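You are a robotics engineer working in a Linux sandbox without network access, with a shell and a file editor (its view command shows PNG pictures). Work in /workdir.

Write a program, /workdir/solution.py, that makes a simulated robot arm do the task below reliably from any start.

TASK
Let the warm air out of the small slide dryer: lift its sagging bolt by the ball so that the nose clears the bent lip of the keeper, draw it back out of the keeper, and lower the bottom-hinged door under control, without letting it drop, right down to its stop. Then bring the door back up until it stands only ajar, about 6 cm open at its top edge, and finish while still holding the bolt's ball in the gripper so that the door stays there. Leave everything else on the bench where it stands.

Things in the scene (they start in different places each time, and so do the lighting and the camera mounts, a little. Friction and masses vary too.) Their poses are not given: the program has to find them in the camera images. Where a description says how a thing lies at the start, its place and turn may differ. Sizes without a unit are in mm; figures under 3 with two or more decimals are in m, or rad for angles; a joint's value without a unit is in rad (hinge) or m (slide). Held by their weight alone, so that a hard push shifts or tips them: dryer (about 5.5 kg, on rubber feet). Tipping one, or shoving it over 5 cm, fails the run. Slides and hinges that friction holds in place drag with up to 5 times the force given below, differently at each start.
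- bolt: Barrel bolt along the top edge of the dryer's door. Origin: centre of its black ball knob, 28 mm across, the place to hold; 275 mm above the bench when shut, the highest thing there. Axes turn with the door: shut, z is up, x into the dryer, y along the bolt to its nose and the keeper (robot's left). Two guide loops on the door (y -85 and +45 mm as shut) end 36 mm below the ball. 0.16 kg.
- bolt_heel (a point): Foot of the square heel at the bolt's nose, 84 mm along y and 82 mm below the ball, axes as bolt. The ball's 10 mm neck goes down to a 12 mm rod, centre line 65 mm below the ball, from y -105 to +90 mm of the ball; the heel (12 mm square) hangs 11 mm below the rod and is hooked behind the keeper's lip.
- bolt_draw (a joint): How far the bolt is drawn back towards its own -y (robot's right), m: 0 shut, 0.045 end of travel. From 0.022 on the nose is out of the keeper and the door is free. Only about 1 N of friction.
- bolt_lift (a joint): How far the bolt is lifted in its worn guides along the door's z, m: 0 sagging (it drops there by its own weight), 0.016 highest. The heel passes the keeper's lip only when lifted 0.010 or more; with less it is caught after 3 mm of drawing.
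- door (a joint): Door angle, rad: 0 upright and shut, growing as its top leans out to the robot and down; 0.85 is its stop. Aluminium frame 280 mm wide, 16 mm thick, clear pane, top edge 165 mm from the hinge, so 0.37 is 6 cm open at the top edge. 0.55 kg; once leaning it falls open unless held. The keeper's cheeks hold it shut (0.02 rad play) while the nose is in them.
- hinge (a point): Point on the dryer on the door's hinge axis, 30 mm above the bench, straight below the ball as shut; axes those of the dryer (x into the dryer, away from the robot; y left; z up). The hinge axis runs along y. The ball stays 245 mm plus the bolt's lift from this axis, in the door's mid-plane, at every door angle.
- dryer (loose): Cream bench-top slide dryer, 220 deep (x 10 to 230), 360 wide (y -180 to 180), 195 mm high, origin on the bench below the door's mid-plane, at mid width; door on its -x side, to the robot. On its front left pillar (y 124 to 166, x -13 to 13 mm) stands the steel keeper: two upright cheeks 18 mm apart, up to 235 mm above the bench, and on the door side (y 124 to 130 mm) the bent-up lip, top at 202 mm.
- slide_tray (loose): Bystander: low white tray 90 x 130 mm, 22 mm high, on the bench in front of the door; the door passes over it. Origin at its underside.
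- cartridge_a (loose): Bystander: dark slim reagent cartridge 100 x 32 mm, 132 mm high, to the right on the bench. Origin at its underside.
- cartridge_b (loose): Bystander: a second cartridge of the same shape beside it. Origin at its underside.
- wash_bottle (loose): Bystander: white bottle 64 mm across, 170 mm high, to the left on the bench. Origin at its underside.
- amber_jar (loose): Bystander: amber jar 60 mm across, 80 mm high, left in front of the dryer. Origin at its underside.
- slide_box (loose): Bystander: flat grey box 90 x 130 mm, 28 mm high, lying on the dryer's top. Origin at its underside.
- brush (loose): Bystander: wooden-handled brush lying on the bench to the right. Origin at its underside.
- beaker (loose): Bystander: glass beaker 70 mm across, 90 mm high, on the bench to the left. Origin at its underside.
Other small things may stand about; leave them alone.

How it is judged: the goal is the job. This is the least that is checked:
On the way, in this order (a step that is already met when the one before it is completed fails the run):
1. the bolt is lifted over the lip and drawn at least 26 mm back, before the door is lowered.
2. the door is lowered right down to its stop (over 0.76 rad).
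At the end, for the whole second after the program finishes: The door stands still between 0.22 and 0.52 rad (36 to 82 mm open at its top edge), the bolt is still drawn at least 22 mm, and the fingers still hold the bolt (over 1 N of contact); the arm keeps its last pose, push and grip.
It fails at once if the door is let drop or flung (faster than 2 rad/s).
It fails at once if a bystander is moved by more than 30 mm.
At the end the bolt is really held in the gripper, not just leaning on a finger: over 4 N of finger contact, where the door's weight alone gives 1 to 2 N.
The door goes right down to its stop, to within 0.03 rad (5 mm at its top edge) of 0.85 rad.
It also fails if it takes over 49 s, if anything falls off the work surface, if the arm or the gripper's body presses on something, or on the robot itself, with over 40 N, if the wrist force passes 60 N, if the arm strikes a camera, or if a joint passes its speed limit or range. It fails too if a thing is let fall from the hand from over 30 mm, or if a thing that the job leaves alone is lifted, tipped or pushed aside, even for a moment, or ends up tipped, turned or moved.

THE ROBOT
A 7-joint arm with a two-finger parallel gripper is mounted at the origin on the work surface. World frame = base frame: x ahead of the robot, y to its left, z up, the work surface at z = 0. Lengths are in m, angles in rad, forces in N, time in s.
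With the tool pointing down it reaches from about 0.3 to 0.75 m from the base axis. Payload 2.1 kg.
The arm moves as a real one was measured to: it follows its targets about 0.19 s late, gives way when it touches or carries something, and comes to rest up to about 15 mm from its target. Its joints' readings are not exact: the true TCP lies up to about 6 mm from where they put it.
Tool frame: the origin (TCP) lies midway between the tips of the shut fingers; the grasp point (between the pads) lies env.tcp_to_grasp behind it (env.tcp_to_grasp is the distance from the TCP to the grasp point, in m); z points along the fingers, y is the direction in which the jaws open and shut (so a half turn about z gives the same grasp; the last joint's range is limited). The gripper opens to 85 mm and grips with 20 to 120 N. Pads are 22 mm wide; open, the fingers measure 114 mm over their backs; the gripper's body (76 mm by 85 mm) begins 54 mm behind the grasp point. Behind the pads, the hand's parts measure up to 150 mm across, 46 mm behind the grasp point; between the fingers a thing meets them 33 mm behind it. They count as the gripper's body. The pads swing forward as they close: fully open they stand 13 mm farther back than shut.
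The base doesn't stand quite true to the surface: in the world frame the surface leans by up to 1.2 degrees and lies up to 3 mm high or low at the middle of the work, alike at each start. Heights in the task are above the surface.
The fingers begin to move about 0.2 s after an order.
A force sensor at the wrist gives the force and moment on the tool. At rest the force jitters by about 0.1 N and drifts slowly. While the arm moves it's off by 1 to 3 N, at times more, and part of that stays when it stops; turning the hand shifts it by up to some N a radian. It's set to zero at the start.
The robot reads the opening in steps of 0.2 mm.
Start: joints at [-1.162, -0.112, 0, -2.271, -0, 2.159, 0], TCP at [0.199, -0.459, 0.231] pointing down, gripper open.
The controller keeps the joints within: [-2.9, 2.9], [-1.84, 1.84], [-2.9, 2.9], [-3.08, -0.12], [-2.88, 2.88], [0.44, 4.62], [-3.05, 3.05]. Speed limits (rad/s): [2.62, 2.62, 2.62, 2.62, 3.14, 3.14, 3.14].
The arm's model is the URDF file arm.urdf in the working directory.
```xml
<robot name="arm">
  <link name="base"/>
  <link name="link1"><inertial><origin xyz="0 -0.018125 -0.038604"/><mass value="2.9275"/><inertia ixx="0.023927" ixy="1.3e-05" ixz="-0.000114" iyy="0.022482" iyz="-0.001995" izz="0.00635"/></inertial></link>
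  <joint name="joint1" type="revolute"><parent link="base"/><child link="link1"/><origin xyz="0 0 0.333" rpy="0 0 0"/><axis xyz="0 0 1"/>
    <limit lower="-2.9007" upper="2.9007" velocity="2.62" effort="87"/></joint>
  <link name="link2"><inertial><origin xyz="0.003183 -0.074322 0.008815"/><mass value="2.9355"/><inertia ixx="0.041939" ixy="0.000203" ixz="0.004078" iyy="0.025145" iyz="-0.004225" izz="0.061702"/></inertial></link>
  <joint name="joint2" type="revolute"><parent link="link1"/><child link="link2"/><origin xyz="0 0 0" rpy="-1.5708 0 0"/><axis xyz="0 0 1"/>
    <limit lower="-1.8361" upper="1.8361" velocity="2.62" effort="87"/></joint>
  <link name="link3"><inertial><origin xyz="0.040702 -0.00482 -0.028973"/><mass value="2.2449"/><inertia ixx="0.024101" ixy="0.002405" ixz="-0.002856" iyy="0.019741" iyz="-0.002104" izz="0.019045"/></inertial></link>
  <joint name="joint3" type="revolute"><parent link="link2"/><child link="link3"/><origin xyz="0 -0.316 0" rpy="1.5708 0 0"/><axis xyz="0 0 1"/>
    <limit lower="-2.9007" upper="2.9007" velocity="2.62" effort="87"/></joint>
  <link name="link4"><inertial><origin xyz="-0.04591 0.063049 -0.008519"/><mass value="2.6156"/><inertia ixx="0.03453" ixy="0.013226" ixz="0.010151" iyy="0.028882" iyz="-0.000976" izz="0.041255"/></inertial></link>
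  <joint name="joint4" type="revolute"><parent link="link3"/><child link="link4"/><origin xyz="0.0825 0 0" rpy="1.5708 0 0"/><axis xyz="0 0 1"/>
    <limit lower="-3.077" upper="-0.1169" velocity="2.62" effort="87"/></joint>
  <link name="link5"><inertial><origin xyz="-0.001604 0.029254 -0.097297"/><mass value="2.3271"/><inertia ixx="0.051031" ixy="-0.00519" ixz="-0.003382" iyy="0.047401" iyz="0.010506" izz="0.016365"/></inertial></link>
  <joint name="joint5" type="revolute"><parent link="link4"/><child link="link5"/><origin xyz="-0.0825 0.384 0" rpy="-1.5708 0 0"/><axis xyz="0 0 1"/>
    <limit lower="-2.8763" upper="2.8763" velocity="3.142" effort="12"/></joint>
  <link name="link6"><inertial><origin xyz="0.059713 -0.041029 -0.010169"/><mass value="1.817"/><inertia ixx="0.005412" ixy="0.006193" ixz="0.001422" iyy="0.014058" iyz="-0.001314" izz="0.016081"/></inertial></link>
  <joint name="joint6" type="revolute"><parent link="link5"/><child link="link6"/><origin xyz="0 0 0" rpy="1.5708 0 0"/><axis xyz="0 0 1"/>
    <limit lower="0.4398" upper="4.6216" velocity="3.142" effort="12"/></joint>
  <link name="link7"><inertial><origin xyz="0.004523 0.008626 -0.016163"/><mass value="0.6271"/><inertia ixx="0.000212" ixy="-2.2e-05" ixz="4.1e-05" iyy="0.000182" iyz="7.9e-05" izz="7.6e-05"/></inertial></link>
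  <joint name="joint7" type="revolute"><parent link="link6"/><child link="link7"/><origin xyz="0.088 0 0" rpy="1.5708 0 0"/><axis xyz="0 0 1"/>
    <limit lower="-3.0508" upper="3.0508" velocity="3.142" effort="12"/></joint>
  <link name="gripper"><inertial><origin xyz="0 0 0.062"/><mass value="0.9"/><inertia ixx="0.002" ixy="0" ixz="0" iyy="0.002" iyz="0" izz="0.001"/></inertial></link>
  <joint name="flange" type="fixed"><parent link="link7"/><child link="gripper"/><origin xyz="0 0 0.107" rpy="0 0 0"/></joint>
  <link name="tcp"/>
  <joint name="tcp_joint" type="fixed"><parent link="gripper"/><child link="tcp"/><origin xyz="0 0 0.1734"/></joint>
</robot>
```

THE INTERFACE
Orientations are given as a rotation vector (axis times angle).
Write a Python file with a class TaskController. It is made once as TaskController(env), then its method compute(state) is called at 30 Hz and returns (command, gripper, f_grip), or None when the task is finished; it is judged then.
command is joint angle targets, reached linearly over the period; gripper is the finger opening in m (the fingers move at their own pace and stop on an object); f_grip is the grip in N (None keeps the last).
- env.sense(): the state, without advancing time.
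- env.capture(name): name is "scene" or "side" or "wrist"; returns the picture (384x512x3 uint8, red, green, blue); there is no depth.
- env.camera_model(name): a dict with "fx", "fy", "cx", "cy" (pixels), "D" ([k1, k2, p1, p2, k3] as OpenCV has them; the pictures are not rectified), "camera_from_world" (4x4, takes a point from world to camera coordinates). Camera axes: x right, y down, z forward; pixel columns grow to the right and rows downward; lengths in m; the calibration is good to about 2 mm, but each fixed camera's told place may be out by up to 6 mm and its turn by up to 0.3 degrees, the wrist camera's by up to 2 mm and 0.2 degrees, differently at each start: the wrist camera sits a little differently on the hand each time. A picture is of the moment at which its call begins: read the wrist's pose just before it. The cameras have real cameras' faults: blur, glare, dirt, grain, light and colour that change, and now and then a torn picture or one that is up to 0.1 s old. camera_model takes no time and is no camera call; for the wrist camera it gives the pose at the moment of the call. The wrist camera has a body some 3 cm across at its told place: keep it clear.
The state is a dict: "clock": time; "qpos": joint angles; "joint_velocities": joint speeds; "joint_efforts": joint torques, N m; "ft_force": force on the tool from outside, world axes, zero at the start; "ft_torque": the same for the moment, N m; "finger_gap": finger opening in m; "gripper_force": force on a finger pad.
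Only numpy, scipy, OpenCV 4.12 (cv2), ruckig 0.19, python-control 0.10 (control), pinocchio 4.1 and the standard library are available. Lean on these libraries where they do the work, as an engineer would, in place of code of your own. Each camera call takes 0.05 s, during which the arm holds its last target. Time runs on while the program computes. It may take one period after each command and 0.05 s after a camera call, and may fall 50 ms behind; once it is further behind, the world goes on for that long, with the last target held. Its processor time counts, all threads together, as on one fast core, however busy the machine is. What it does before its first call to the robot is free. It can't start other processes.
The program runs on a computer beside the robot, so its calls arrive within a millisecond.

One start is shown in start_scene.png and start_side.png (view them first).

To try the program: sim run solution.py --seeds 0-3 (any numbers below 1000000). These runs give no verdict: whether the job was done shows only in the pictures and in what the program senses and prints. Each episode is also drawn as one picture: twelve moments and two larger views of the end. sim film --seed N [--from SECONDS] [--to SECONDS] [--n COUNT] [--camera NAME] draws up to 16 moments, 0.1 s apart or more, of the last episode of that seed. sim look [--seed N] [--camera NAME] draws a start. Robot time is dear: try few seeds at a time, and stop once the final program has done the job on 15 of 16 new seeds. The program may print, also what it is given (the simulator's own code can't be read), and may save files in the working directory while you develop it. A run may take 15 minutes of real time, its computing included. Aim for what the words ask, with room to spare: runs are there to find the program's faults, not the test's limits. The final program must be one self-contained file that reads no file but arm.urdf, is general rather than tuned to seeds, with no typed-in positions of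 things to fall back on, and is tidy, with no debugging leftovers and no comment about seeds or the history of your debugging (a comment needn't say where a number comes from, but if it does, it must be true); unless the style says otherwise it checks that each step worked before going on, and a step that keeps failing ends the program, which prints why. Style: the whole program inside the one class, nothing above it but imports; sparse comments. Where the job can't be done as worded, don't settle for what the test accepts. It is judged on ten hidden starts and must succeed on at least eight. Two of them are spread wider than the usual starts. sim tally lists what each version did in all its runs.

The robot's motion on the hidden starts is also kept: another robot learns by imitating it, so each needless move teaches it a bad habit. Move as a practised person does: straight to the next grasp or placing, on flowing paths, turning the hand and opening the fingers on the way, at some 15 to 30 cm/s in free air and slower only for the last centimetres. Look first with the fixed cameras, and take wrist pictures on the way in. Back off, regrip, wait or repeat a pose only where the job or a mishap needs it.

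View /workdir/start_scene.png

View /workdir/start_side.png

```bash
cd /workdir; ls -la; sim --help; sim run --help; sim look --help; sim film --help; nproc; python -V
```

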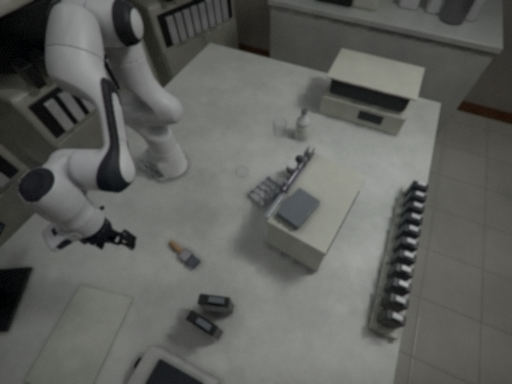

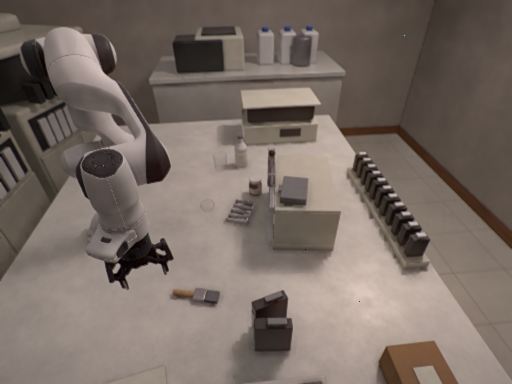

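```text
total 448
drwxr-xr-x  3 agent agent   4096 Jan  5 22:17 .
drwxr-xr-x 23 root  root    4096 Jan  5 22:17 ..
-rw-r--r--  1 agent agent   3548 Jan  1  1970 arm.urdf
drwxr-xr-x  2 agent agent   4096 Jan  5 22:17 pics
-rw-r--r--  1 agent agent 237182 Jan  1  1970 start_scene.png
-rw-r--r--  1 agent agent 200954 Jan  1  1970 start_side.png
usage: sim [-h] {run,look,film,tally} ...

positional arguments:
  {run,look,film,tally}

options:
  -h, --help            show this help message and exit
usage: sim run [-h] [--seeds SEEDS] [--film] program

positional arguments:
  program

options:
  -h, --help     show this help message and exit
  --seeds SEEDS
  --film
usage: sim look [-h] [--seed SEED] [--camera CAMERA]

options:
  -h, --help       show this help message and exit
  --seed SEED
  --camera CAMERA
usage: sim film [-h] [--seed SEED] [--from START] [--to STOP] [--n N]
                [--camera CAMERA]

options:
  -h, --help       show this help message and exit
  --seed SEED
  --from START
  --to STOP
  --n N
  --camera CAMERA
4
Python 3.13.15
```

```bash
cd /workdir; mkdir -p data; cat > grab.py <<'E'
import numpy as np, pickle, time, os
class TaskController:
    def __init__(s, env):
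        s.env=env
    def compute(s, st):
        e=s.env; d={}
        for n in ("scene","side","wrist"):
            d[n]=(e.camera_model(n),[e.capture(n) for _ in range(2)])
        d['st']=st
        print(st, e.tcp_to_grasp, [a for a in dir(e) if a[0]!='_'])
        for n in ("scene","side","wrist"): print(n,d[n][0])
        f='data/g_%d.pkl'%(time.time()*1000); print(f)
        pickle.dump(d,open(f,'wb'))
        return None
E
time sim run grab.py --seeds 0-7; ls data pics; sim look --seed 1
```

```text
seed 0: ran (1.6 s)
  peaks (forces smoothed over 0.04 s; joint_speed as a share of its limit): {'wrist_N': 0.06, 'joint_speed': 0.0}
  printed:
    {'clock': 0.0, 'qpos': array([-1.16202745e+00, -1.10708153e-01,  7.87815409e-05, -2.27053702e+00,
           -4.71991459e-07,  2.15893689e+00,  5.15863683e-05]), 'joint_velocities': array([-0.00278705, -0.00154635, -0.00239915, -0.00036088,  0.00128104,
            0.00441779, -0.0001952 ]), 'joint_efforts': array([ -0.44693349, -26.89776761,  -0.48412246,  22.85463914,
             0.65254372,   2.39309115,   0.08369805]), 'ft_force': array([0., 0., 0.]), 'ft_torque': array([-0.00341068, -0.00220615, -0.0051302 ]), 'gripper_force': 0.0, 'finger_gap': 0.08547} 0.0187 ['MotionError', 'camera_model', 'capture', 'sense', 'tcp_to_grasp']
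    scene {'fx': 277.78133333333335, 'fy': 277.78133333333335, 'cx': 269.644, 'cy': 194.46533333333335, 'D': array([0., 0., 0., 0., 0.]), 'camera_from_world': array([[ 0.92539086,  0.37876749,  0.01367269, -0.47130365],
           [ 0.32364622, -0.77091809, -0.54857855, -0.10278933],
           [-0.19724319,  0.51207469, -0.83598722,  1.31326975],
           [ 0.        ,  0.        ,  0.        ,  1.        ]])}
    side {'fx': 314.25600000000003, 'fy': 313.77600000000007, 'cx': 257.38800000000003, 'cy': 194.5, 'D': array([-0.05363,  0.0599 ,  0.00045,  0.00134, -0.0205 ]), 'camera_from_world': array([[ 0.99514794, -0.09575487,  0.02261838, -0.54080654],
           [-0.03974894, -0.60155622, -0.79784092,  0.1313419 ],
           [ 0.09000338,  0.79307069, -0.60244359,  1.23046712],
           [ 0.        ,  0.        ,  0.        ,  1.        ]])}
    wrist {'fx': 356.83200000000005, 'fy': 356.83200000000005, 'cx': 255.71599999999998, 'cy': 194.14000000000001, 'D': array([0.1076, 0.    , 0.    , 0.    , 0.    ]), 'camera_from_world': array([[ 9.17288609e-01,  3.98223059e-01,  6.33834610e-05,
             3.99738885e-03],
           [ 3.76970177e-01, -8.68384848e-01,  3.22182000e-01,
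            -5.15862314e-01],
           [ 1.28355343e-01, -2.95509985e-01, -9.46677746e-01,
             2.19537543e-01],
           [ 0.00000000e+00,  0.00000000e+00,  0.00000000e+00,
             1.00000000e+00]])}
    data/g_1799187565256.pkl
seed 1: ran (1.6 s)
  peaks (forces smoothed over 0.04 s; joint_speed as a share of its limit): {'wrist_N': 0.06, 'joint_speed': 0.0}
  printed:
    {'clock': 0.0, 'qpos': array([-1.16199429e+00, -1.10677765e-01,  3.25399546e-05, -2.27057002e+00,
            8.89469737e-06,  2.15902460e+00, -1.39525695e-05]), 'joint_velocities': array([-0.00237218, -0.00049274,  0.00301359,  0.00209345,  0.00163716,
            0.00226431,  0.0006176 ]), 'joint_efforts': array([ -0.4373136 , -26.82618657,  -0.44971083,  22.93984839,
             0.71630722,   2.42058329,   0.08257729]), 'ft_force': array([0., 0., 0.]), 'ft_torque': array([ 0.00506254, -0.01158285,  0.0034269 ]), 'gripper_force': 0.0, 'finger_gap': 0.08547} 0.0187 ['MotionError', 'camera_model', 'capture', 'sense', 'tcp_to_grasp']
    scene {'fx': 277.78133333333335, 'fy': 277.78133333333335, 'cx': 269.644, 'cy': 194.46533333333335, 'D': array([0., 0., 0., 0., 0.]), 'camera_from_world': array([[ 0.92789234,  0.37229341,  0.02033271, -0.47820913],
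           [ 0.31340232, -0.74924954, -0.58344161, -0.08584264],
           [-0.20197719,  0.54774332, -0.81190053,  1.29322501],
           [ 0.        ,  0.        ,  0.        ,  1.        ]])}
    side {'fx': 314.25600000000003, 'fy': 313.77600000000007, 'cx': 257.38800000000003, 'cy': 194.5, 'D': array([-0.05363,  0.0599 ,  0.00045,  0.00134, -0.0205 ]), 'camera_from_world': array([[ 0.99310256, -0.11705188, -0.00679413, -0.53245076],
           [-0.07706249, -0.60795321, -0.79022419,  0.1549273 ],
           [ 0.08836671,  0.78529723, -0.6127802 ,  1.2303062 ],
           [ 0.        ,  0.        ,  0.        ,  1.        ]])}
    wrist {'fx': 356.83200000000005, 'fy': 356.83200000000005, 'cx': 255.71599999999998, 'cy': 194.14000000000001, 'D': array([0.1076, 0.    , 0.    , 0.    , 0.    ]), 'camera_from_world': array([[ 9.17288609e-01,  3.98223059e-01,  6.33834610e-05,
             3.99672993e-03],
           [ 3.76970177e-01, -8.68384848e-01,  3.22182000e-01,
            -5.15862482e-01],
           [ 1.28355343e-01, -2.95509985e-01, -9.46677746e-01,
             2.19537928e-01],
           [ 0.00000000e+00,  0.00000000e+00,  0.00000000e+00,
             1.00000000e+00]])}
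    data/g_1799187565695.pkl
seed 2: ran (1.6 s)
  peaks (forces smoothed over 0.04 s; joint_speed as a share of its limit): {'wrist_N': 0.06, 'joint_speed': 0.0}
  printed:
    {'clock': 0.0, 'qpos': array([-1.16194966e+00, -1.10676630e-01,  5.38657505e-05, -2.27054011e+00,
           -2.71802620e-05,  2.15905120e+00,  8.14516197e-06]), 'joint_velocities': array([ 0.00181854,  0.00063921,  0.00165064, -0.00242918,  0.00128694,
            0.00081671, -0.00025938]), 'joint_efforts': array([-4.48224835e-01, -2.68918898e+01, -5.56694385e-01,  2.28538584e+01,
            6.72154117e-01,  2.39794925e+00,  6.27182160e-03]), 'ft_force': array([0., 0., 0.]), 'ft_torque': array([ 0.00127498,  0.00665167, -0.00362275]), 'gripper_force': 0.0, 'finger_gap': 0.08547} 0.0187 ['MotionError', 'camera_model', 'capture', 'sense', 'tcp_to_grasp']
    scene {'fx': 277.78133333333335, 'fy': 277.78133333333335, 'cx': 269.644, 'cy': 194.46533333333335, 'D': array([0., 0., 0., 0., 0.]), 'camera_from_world': array([[ 9.25267020e-01,  3.79315468e-01,  8.47374180e-04,
            -4.77850446e-01],
           [ 3.18948078e-01, -7.76799349e-01, -5.43005428e-01,
            -1.17589188e-01],
           [-2.05312118e-01,  5.02695282e-01, -8.39728758e-01,
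             1.30691042e+00],
           [ 0.00000000e+00,  0.00000000e+00,  0.00000000e+00,
             1.00000000e+00]])}
    side {'fx': 314.25600000000003, 'fy': 313.77600000000007, 'cx': 257.38800000000003, 'cy': 194.5, 'D': array([-0.05363,  0.0599 ,  0.00045,  0.00134, -0.0205 ]), 'camera_from_world': array([[ 0.99348098, -0.11071262,  0.02717076, -0.55244866],
           [-0.049026  , -0.63012079, -0.7749479 ,  0.12786524],
           [ 0.10291737,  0.76856393, -0.63144082,  1.23576603],
           [ 0.        ,  0.        ,  0.        ,  1.        ]])}
    wrist {'fx': 356.83200000000005, 'fy': 356.83200000000005, 'cx': 255.71599999999998, 'cy': 194.14000000000001, 'D': array([0.1076, 0.    , 0.    , 0.    , 0.    ]), 'camera_from_world': array([[ 9.17288609e-01,  3.98223059e-01,  6.33834610e-05,
             3.99360651e-03],
           [ 3.76970177e-01, -8.68384848e-01,  3.22182000e-01,
            -5.15863300e-01],
           [ 1.28355343e-01, -2.95509985e-01, -9.46677746e-01,
             2.19539373e-01],
           [ 0.00000000e+00,  0.00000000e+00,  0.00000000e+00,
             1.00000000e+00]])}
    data/g_1799187564950.pkl
seed 3: ran (1.6 s)
  peaks (forces smoothed over 0.04 s; joint_speed as a share of its limit): {'wrist_N': 0.06, 'joint_speed': 0.0}
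  printed:
    {'clock': 0.0, 'qpos': array([-1.16198182e+00, -1.10682596e-01,  2.07478743e-05, -2.27054388e+00,
            5.35216630e-05,  2.15900713e+00,  1.86007796e-05]), 'joint_velocities': array([ 3.37636278e-04,  1.19913971e-03, -6.09425281e-04, -1.76862646e-03,
           -8.75588358e-05, -1.61539021e-03, -6.29352272e-04]), 'joint_efforts': array([ -0.3755514 , -26.86132227,  -0.5193227 ,  22.78848676,
             0.67029314,   2.4394967 ,   0.09751656]), 'ft_force': array([0., 0., 0.]), 'ft_torque': array([-0.00336934, -0.00468399, -0.00716263]), 'gripper_force': 0.0, 'finger_gap': 0.08547} 0.0187 ['MotionError', 'camera_model', 'capture', 'sense', 'tcp_to_grasp']
    scene {'fx': 277.78133333333335, 'fy': 277.78133333333335, 'cx': 269.644, 'cy': 194.46533333333335, 'D': array([0., 0., 0., 0., 0.]), 'camera_from_world': array([[ 0.92150754,  0.38818282,  0.01174487, -0.47456578],
           [ 0.33011731, -0.76701935, -0.55018532, -0.1238581 ],
           [-0.20456395,  0.51087711, -0.83495998,  1.31484092],
           [ 0.        ,  0.        ,  0.        ,  1.        ]])}
    side {'fx': 314.25600000000003, 'fy': 313.77600000000007, 'cx': 257.38800000000003, 'cy': 194.5, 'D': array([-0.05363,  0.0599 ,  0.00045,  0.00134, -0.0205 ]), 'camera_from_world': array([[ 0.99407042, -0.10594701,  0.02447927, -0.52874735],
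           [-0.04528631, -0.608043  , -0.79261141,  0.13696965],
           [ 0.09885926,  0.78680298, -0.60923551,  1.21000119],
           [ 0.        ,  0.        ,  0.        ,  1.        ]])}
    wrist {'fx': 356.83200000000005, 'fy': 356.83200000000005, 'cx': 255.71599999999998, 'cy': 194.14000000000001, 'D': array([0.1076, 0.    , 0.    , 0.    , 0.    ]), 'camera_from_world': array([[ 9.17288609e-01,  3.98223059e-01,  6.33834610e-05,
             3.99615043e-03],
           [ 3.76970177e-01, -8.68384848e-01,  3.22182000e-01,
            -5.15862684e-01],
           [ 1.28355343e-01, -2.95509985e-01, -9.46677746e-01,
             2.19537556e-01],
           [ 0.00000000e+00,  0.00000000e+00,  0.00000000e+00,
             1.00000000e+00]])}
    data/g_1799187565294.pkl
seed 4: ran (1.6 s)
  peaks (forces smoothed over 0.04 s; joint_speed as a share of its limit): {'wrist_N': 0.06, 'joint_speed': 0.0}
  printed:
    {'clock': 0.0, 'qpos': array([-1.16198648e+00, -1.10676369e-01,  4.45025356e-05, -2.27051729e+00,
            1.58114130e-05,  2.15900487e+00, -5.33536585e-05]), 'joint_velocities': array([-0.00077027, -0.00163123, -0.00135201,  0.00030822,  0.00100054,
           -0.00045748, -0.00063671]), 'joint_efforts': array([-4.22536729e-01, -2.69498207e+01, -5.45480744e-01,  2.28669855e+01,
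            6.37730028e-01,  2.49218426e+00, -1.10686810e-02]), 'ft_force': array([0., 0., 0.]), 'ft_torque': array([ 0.013304  , -0.00955549,  0.01428697]), 'gripper_force': 0.0, 'finger_gap': 0.08547} 0.0187 ['MotionError', 'camera_model', 'capture', 'sense', 'tcp_to_grasp']
    scene {'fx': 277.78133333333335, 'fy': 277.78133333333335, 'cx': 269.644, 'cy': 194.46533333333335, 'D': array([0., 0., 0., 0., 0.]), 'camera_from_world': array([[ 0.91270006,  0.40858508,  0.00606898, -0.45825938],
           [ 0.33999188, -0.75106968, -0.56595041, -0.08618843],
           [-0.22668067,  0.51860637, -0.82441695,  1.31106564],
           [ 0.        ,  0.        ,  0.        ,  1.        ]])}
    side {'fx': 314.25600000000003, 'fy': 313.77600000000007, 'cx': 257.38800000000003, 'cy': 194.5, 'D': array([-0.05363,  0.0599 ,  0.00045,  0.00134, -0.0205 ]), 'camera_from_world': array([[ 0.99848432, -0.05255161,  0.01635193, -0.51176306],
           [-0.01928064, -0.61227657, -0.79040854,  0.12145507],
           [ 0.05154914,  0.78889526, -0.61236179,  1.27888097],
           [ 0.        ,  0.        ,  0.        ,  1.        ]])}
    wrist {'fx': 356.83200000000005, 'fy': 356.83200000000005, 'cx': 255.71599999999998, 'cy': 194.14000000000001, 'D': array([0.1076, 0.    , 0.    , 0.    , 0.    ]), 'camera_from_world': array([[ 9.17288609e-01,  3.98223059e-01,  6.33834610e-05,
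             3.99755030e-03],
           [ 3.76970177e-01, -8.68384848e-01,  3.22182000e-01,
            -5.15862239e-01],
           [ 1.28355343e-01, -2.95509985e-01, -9.46677746e-01,
             2.19537886e-01],
           [ 0.00000000e+00,  0.00000000e+00,  0.00000000e+00,
             1.00000000e+00]])}
    data/g_1799187570024.pkl
seed 5: ran (1.6 s)
  peaks (forces smoothed over 0.04 s; joint_speed as a share of its limit): {'wrist_N': 0.06, 'joint_speed': 0.0}
  printed:
    {'clock': 0.0, 'qpos': array([-1.16197932e+00, -1.10711528e-01,  3.58807748e-05, -2.27059444e+00,
            2.21102768e-05,  2.15896320e+00, -6.33964356e-05]), 'joint_velocities': array([-0.00134153, -0.00288623,  0.00081317, -0.00040511,  0.00116298,
           -0.00346736, -0.00228159]), 'joint_efforts': array([ -0.39268045, -26.96720656,  -0.47987557,  22.75553842,
             0.62481306,   2.38017221,   0.1129092 ]), 'ft_force': array([0., 0., 0.]), 'ft_torque': array([-0.00112434,  0.0030095 ,  0.00482427]), 'gripper_force': 0.0, 'finger_gap': 0.08547} 0.0187 ['MotionError', 'camera_model', 'capture', 'sense', 'tcp_to_grasp']
    scene {'fx': 277.78133333333335, 'fy': 277.78133333333335, 'cx': 269.644, 'cy': 194.46533333333335, 'D': array([0., 0., 0., 0., 0.]), 'camera_from_world': array([[ 0.92841945,  0.370697  ,  0.02492126, -0.49113121],
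           [ 0.32015499, -0.7641935 , -0.55991881, -0.1037858 ],
           [-0.18851555,  0.52781817, -0.8281726 ,  1.3038108 ],
           [ 0.        ,  0.        ,  0.        ,  1.        ]])}
    side {'fx': 314.25600000000003, 'fy': 313.77600000000007, 'cx': 257.38800000000003, 'cy': 194.5, 'D': array([-0.05363,  0.0599 ,  0.00045,  0.00134, -0.0205 ]), 'camera_from_world': array([[ 0.99236607, -0.12324107, -0.00460574, -0.52328163],
           [-0.07781104, -0.59670473, -0.79867948,  0.1739741 ],
           [ 0.09568185,  0.7929408 , -0.60173904,  1.23202581],
           [ 0.        ,  0.        ,  0.        ,  1.        ]])}
    wrist {'fx': 356.83200000000005, 'fy': 356.83200000000005, 'cx': 255.71599999999998, 'cy': 194.14000000000001, 'D': array([0.1076, 0.    , 0.    , 0.    , 0.    ]), 'camera_from_world': array([[ 9.17288609e-01,  3.98223059e-01,  6.33834610e-05,
             3.99393376e-03],
           [ 3.76970177e-01, -8.68384848e-01,  3.22182000e-01,
            -5.15863230e-01],
           [ 1.28355343e-01, -2.95509985e-01, -9.46677746e-01,
             2.19539023e-01],
           [ 0.00000000e+00,  0.00000000e+00,  0.00000000e+00,
             1.00000000e+00]])}
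    data/g_1799187570229.pkl
seed 6: ran (1.6 s)
  peaks (forces smoothed over 0.04 s; joint_speed as a share of its limit): {'wrist_N': 0.06, 'joint_speed': 0.0}
  printed:
    {'clock': 0.0, 'qpos': array([-1.16203043e+00, -1.10716974e-01,  3.46831322e-05, -2.27055810e+00,
           -3.81996427e-05,  2.15904548e+00, -6.02648698e-06]), 'joint_velocities': array([ 0.00023703, -0.00185333, -0.00095489,  0.00051807,  0.00048987,
           -0.00063082, -0.00036804]), 'joint_efforts': array([ -0.36183252, -26.82989586,  -0.48106762,  22.86748011,
             0.59318321,   2.43464075,   0.03260079]), 'ft_force': array([0., 0., 0.]), 'ft_torque': array([0.00585301, 0.00212997, 0.00271466]), 'gripper_force': 0.0, 'finger_gap': 0.08547} 0.0187 ['MotionError', 'camera_model', 'capture', 'sense', 'tcp_to_grasp']
    scene {'fx': 277.78133333333335, 'fy': 277.78133333333335, 'cx': 269.644, 'cy': 194.46533333333335, 'D': array([0., 0., 0., 0., 0.]), 'camera_from_world': array([[ 0.92705734,  0.37448705,  0.01800365, -0.47885286],
           [ 0.3188567 , -0.76226217, -0.56328215, -0.08810411],
           [-0.19721837,  0.52793544, -0.82606845,  1.30922295],
           [ 0.        ,  0.        ,  0.        ,  1.        ]])}
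    side {'fx': 314.25600000000003, 'fy': 313.77600000000007, 'cx': 257.38800000000003, 'cy': 194.5, 'D': array([-0.05363,  0.0599 ,  0.00045,  0.00134, -0.0205 ]), 'camera_from_world': array([[ 0.99697365, -0.06577948,  0.04143195, -0.52976693],
           [-0.006412  , -0.60071631, -0.79943656,  0.1300254 ],
           [ 0.07747536,  0.79675152, -0.5993201 ,  1.24420151],
           [ 0.        ,  0.        ,  0.        ,  1.        ]])}
    wrist {'fx': 356.83200000000005, 'fy': 356.83200000000005, 'cx': 255.71599999999998, 'cy': 194.14000000000001, 'D': array([0.1076, 0.    , 0.    , 0.    , 0.    ]), 'camera_from_world': array([[ 9.17288609e-01,  3.98223059e-01,  6.33834610e-05,
             3.99671561e-03],
           [ 3.76970177e-01, -8.68384848e-01,  3.22182000e-01,
            -5.15862510e-01],
           [ 1.28355343e-01, -2.95509985e-01, -9.46677746e-01,
             2.19537624e-01],
           [ 0.00000000e+00,  0.00000000e+00,  0.00000000e+00,
             1.00000000e+00]])}
    data/g_1799187570277.pkl
seed 7: ran (1.6 s)
  peaks (forces smoothed over 0.04 s; joint_speed as a share of its limit): {'wrist_N': 0.06, 'joint_speed': 0.0}
  printed:
    {'clock': 0.0, 'qpos': array([-1.16201828e+00, -1.10675238e-01,  2.76181968e-05, -2.27060718e+00,
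            1.60787096e-05,  2.15897394e+00, -7.76939274e-06]), 'joint_velocities': array([ 0.00017843, -0.00012235,  0.00227864, -0.00198682,  0.00095789,
            0.00122074, -0.00169912]), 'joint_efforts': array([ -0.30005625, -26.94152458,  -0.60011797,  22.93372084,
             0.63246698,   2.31613421,   0.08895911]), 'ft_force': array([0., 0., 0.]), 'ft_torque': array([-0.00714462,  0.00478464,  0.0129619 ]), 'gripper_force': 0.0, 'finger_gap': 0.08547} 0.0187 ['MotionError', 'camera_model', 'capture', 'sense', 'tcp_to_grasp']
    scene {'fx': 277.78133333333335, 'fy': 277.78133333333335, 'cx': 269.644, 'cy': 194.46533333333335, 'D': array([0., 0., 0., 0., 0.]), 'camera_from_world': array([[ 0.9441231 ,  0.32957195, -0.00372993, -0.48453886],
           [ 0.2702528 , -0.78057065, -0.56362477, -0.08773455],
           [-0.18866639,  0.53112314, -0.82602252,  1.28334408],
           [ 0.        ,  0.        ,  0.        ,  1.        ]])}
    side {'fx': 314.25600000000003, 'fy': 313.77600000000007, 'cx': 257.38800000000003, 'cy': 194.5, 'D': array([-0.05363,  0.0599 ,  0.00045,  0.00134, -0.0205 ]), 'camera_from_world': array([[ 0.99365041, -0.11223859, -0.00783343, -0.51134046],
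           [-0.07482692, -0.60723899, -0.79098783,  0.14719308],
           [ 0.08402259,  0.78655153, -0.61178174,  1.2521349 ],
           [ 0.        ,  0.        ,  0.        ,  1.        ]])}
    wrist {'fx': 356.83200000000005, 'fy': 356.83200000000005, 'cx': 255.71599999999998, 'cy': 194.14000000000001, 'D': array([0.1076, 0.    , 0.    , 0.    , 0.    ]), 'camera_from_world': array([[ 9.17288609e-01,  3.98223059e-01,  6.33834610e-05,
             3.99725826e-03],
           [ 3.76970177e-01, -8.68384848e-01,  3.22182000e-01,
            -5.15862376e-01],
           [ 1.28355343e-01, -2.95509985e-01, -9.46677746e-01,
             2.19537244e-01],
           [ 0.00000000e+00,  0.00000000e+00,  0.00000000e+00,
             1.00000000e+00]])}
    data/g_1799187571095.pkl
8 run
data:
g_1799187564950.pkl
g_1799187565256.pkl
g_1799187565294.pkl
g_1799187565695.pkl
g_1799187570024.pkl
g_1799187570229.pkl
g_1799187570277.pkl
g_1799187571095.pkl

pics:
picture: /workdir/pics/look_1.png

real	0m11.225s
user	0m0.028s
sys	0m0.004s
```

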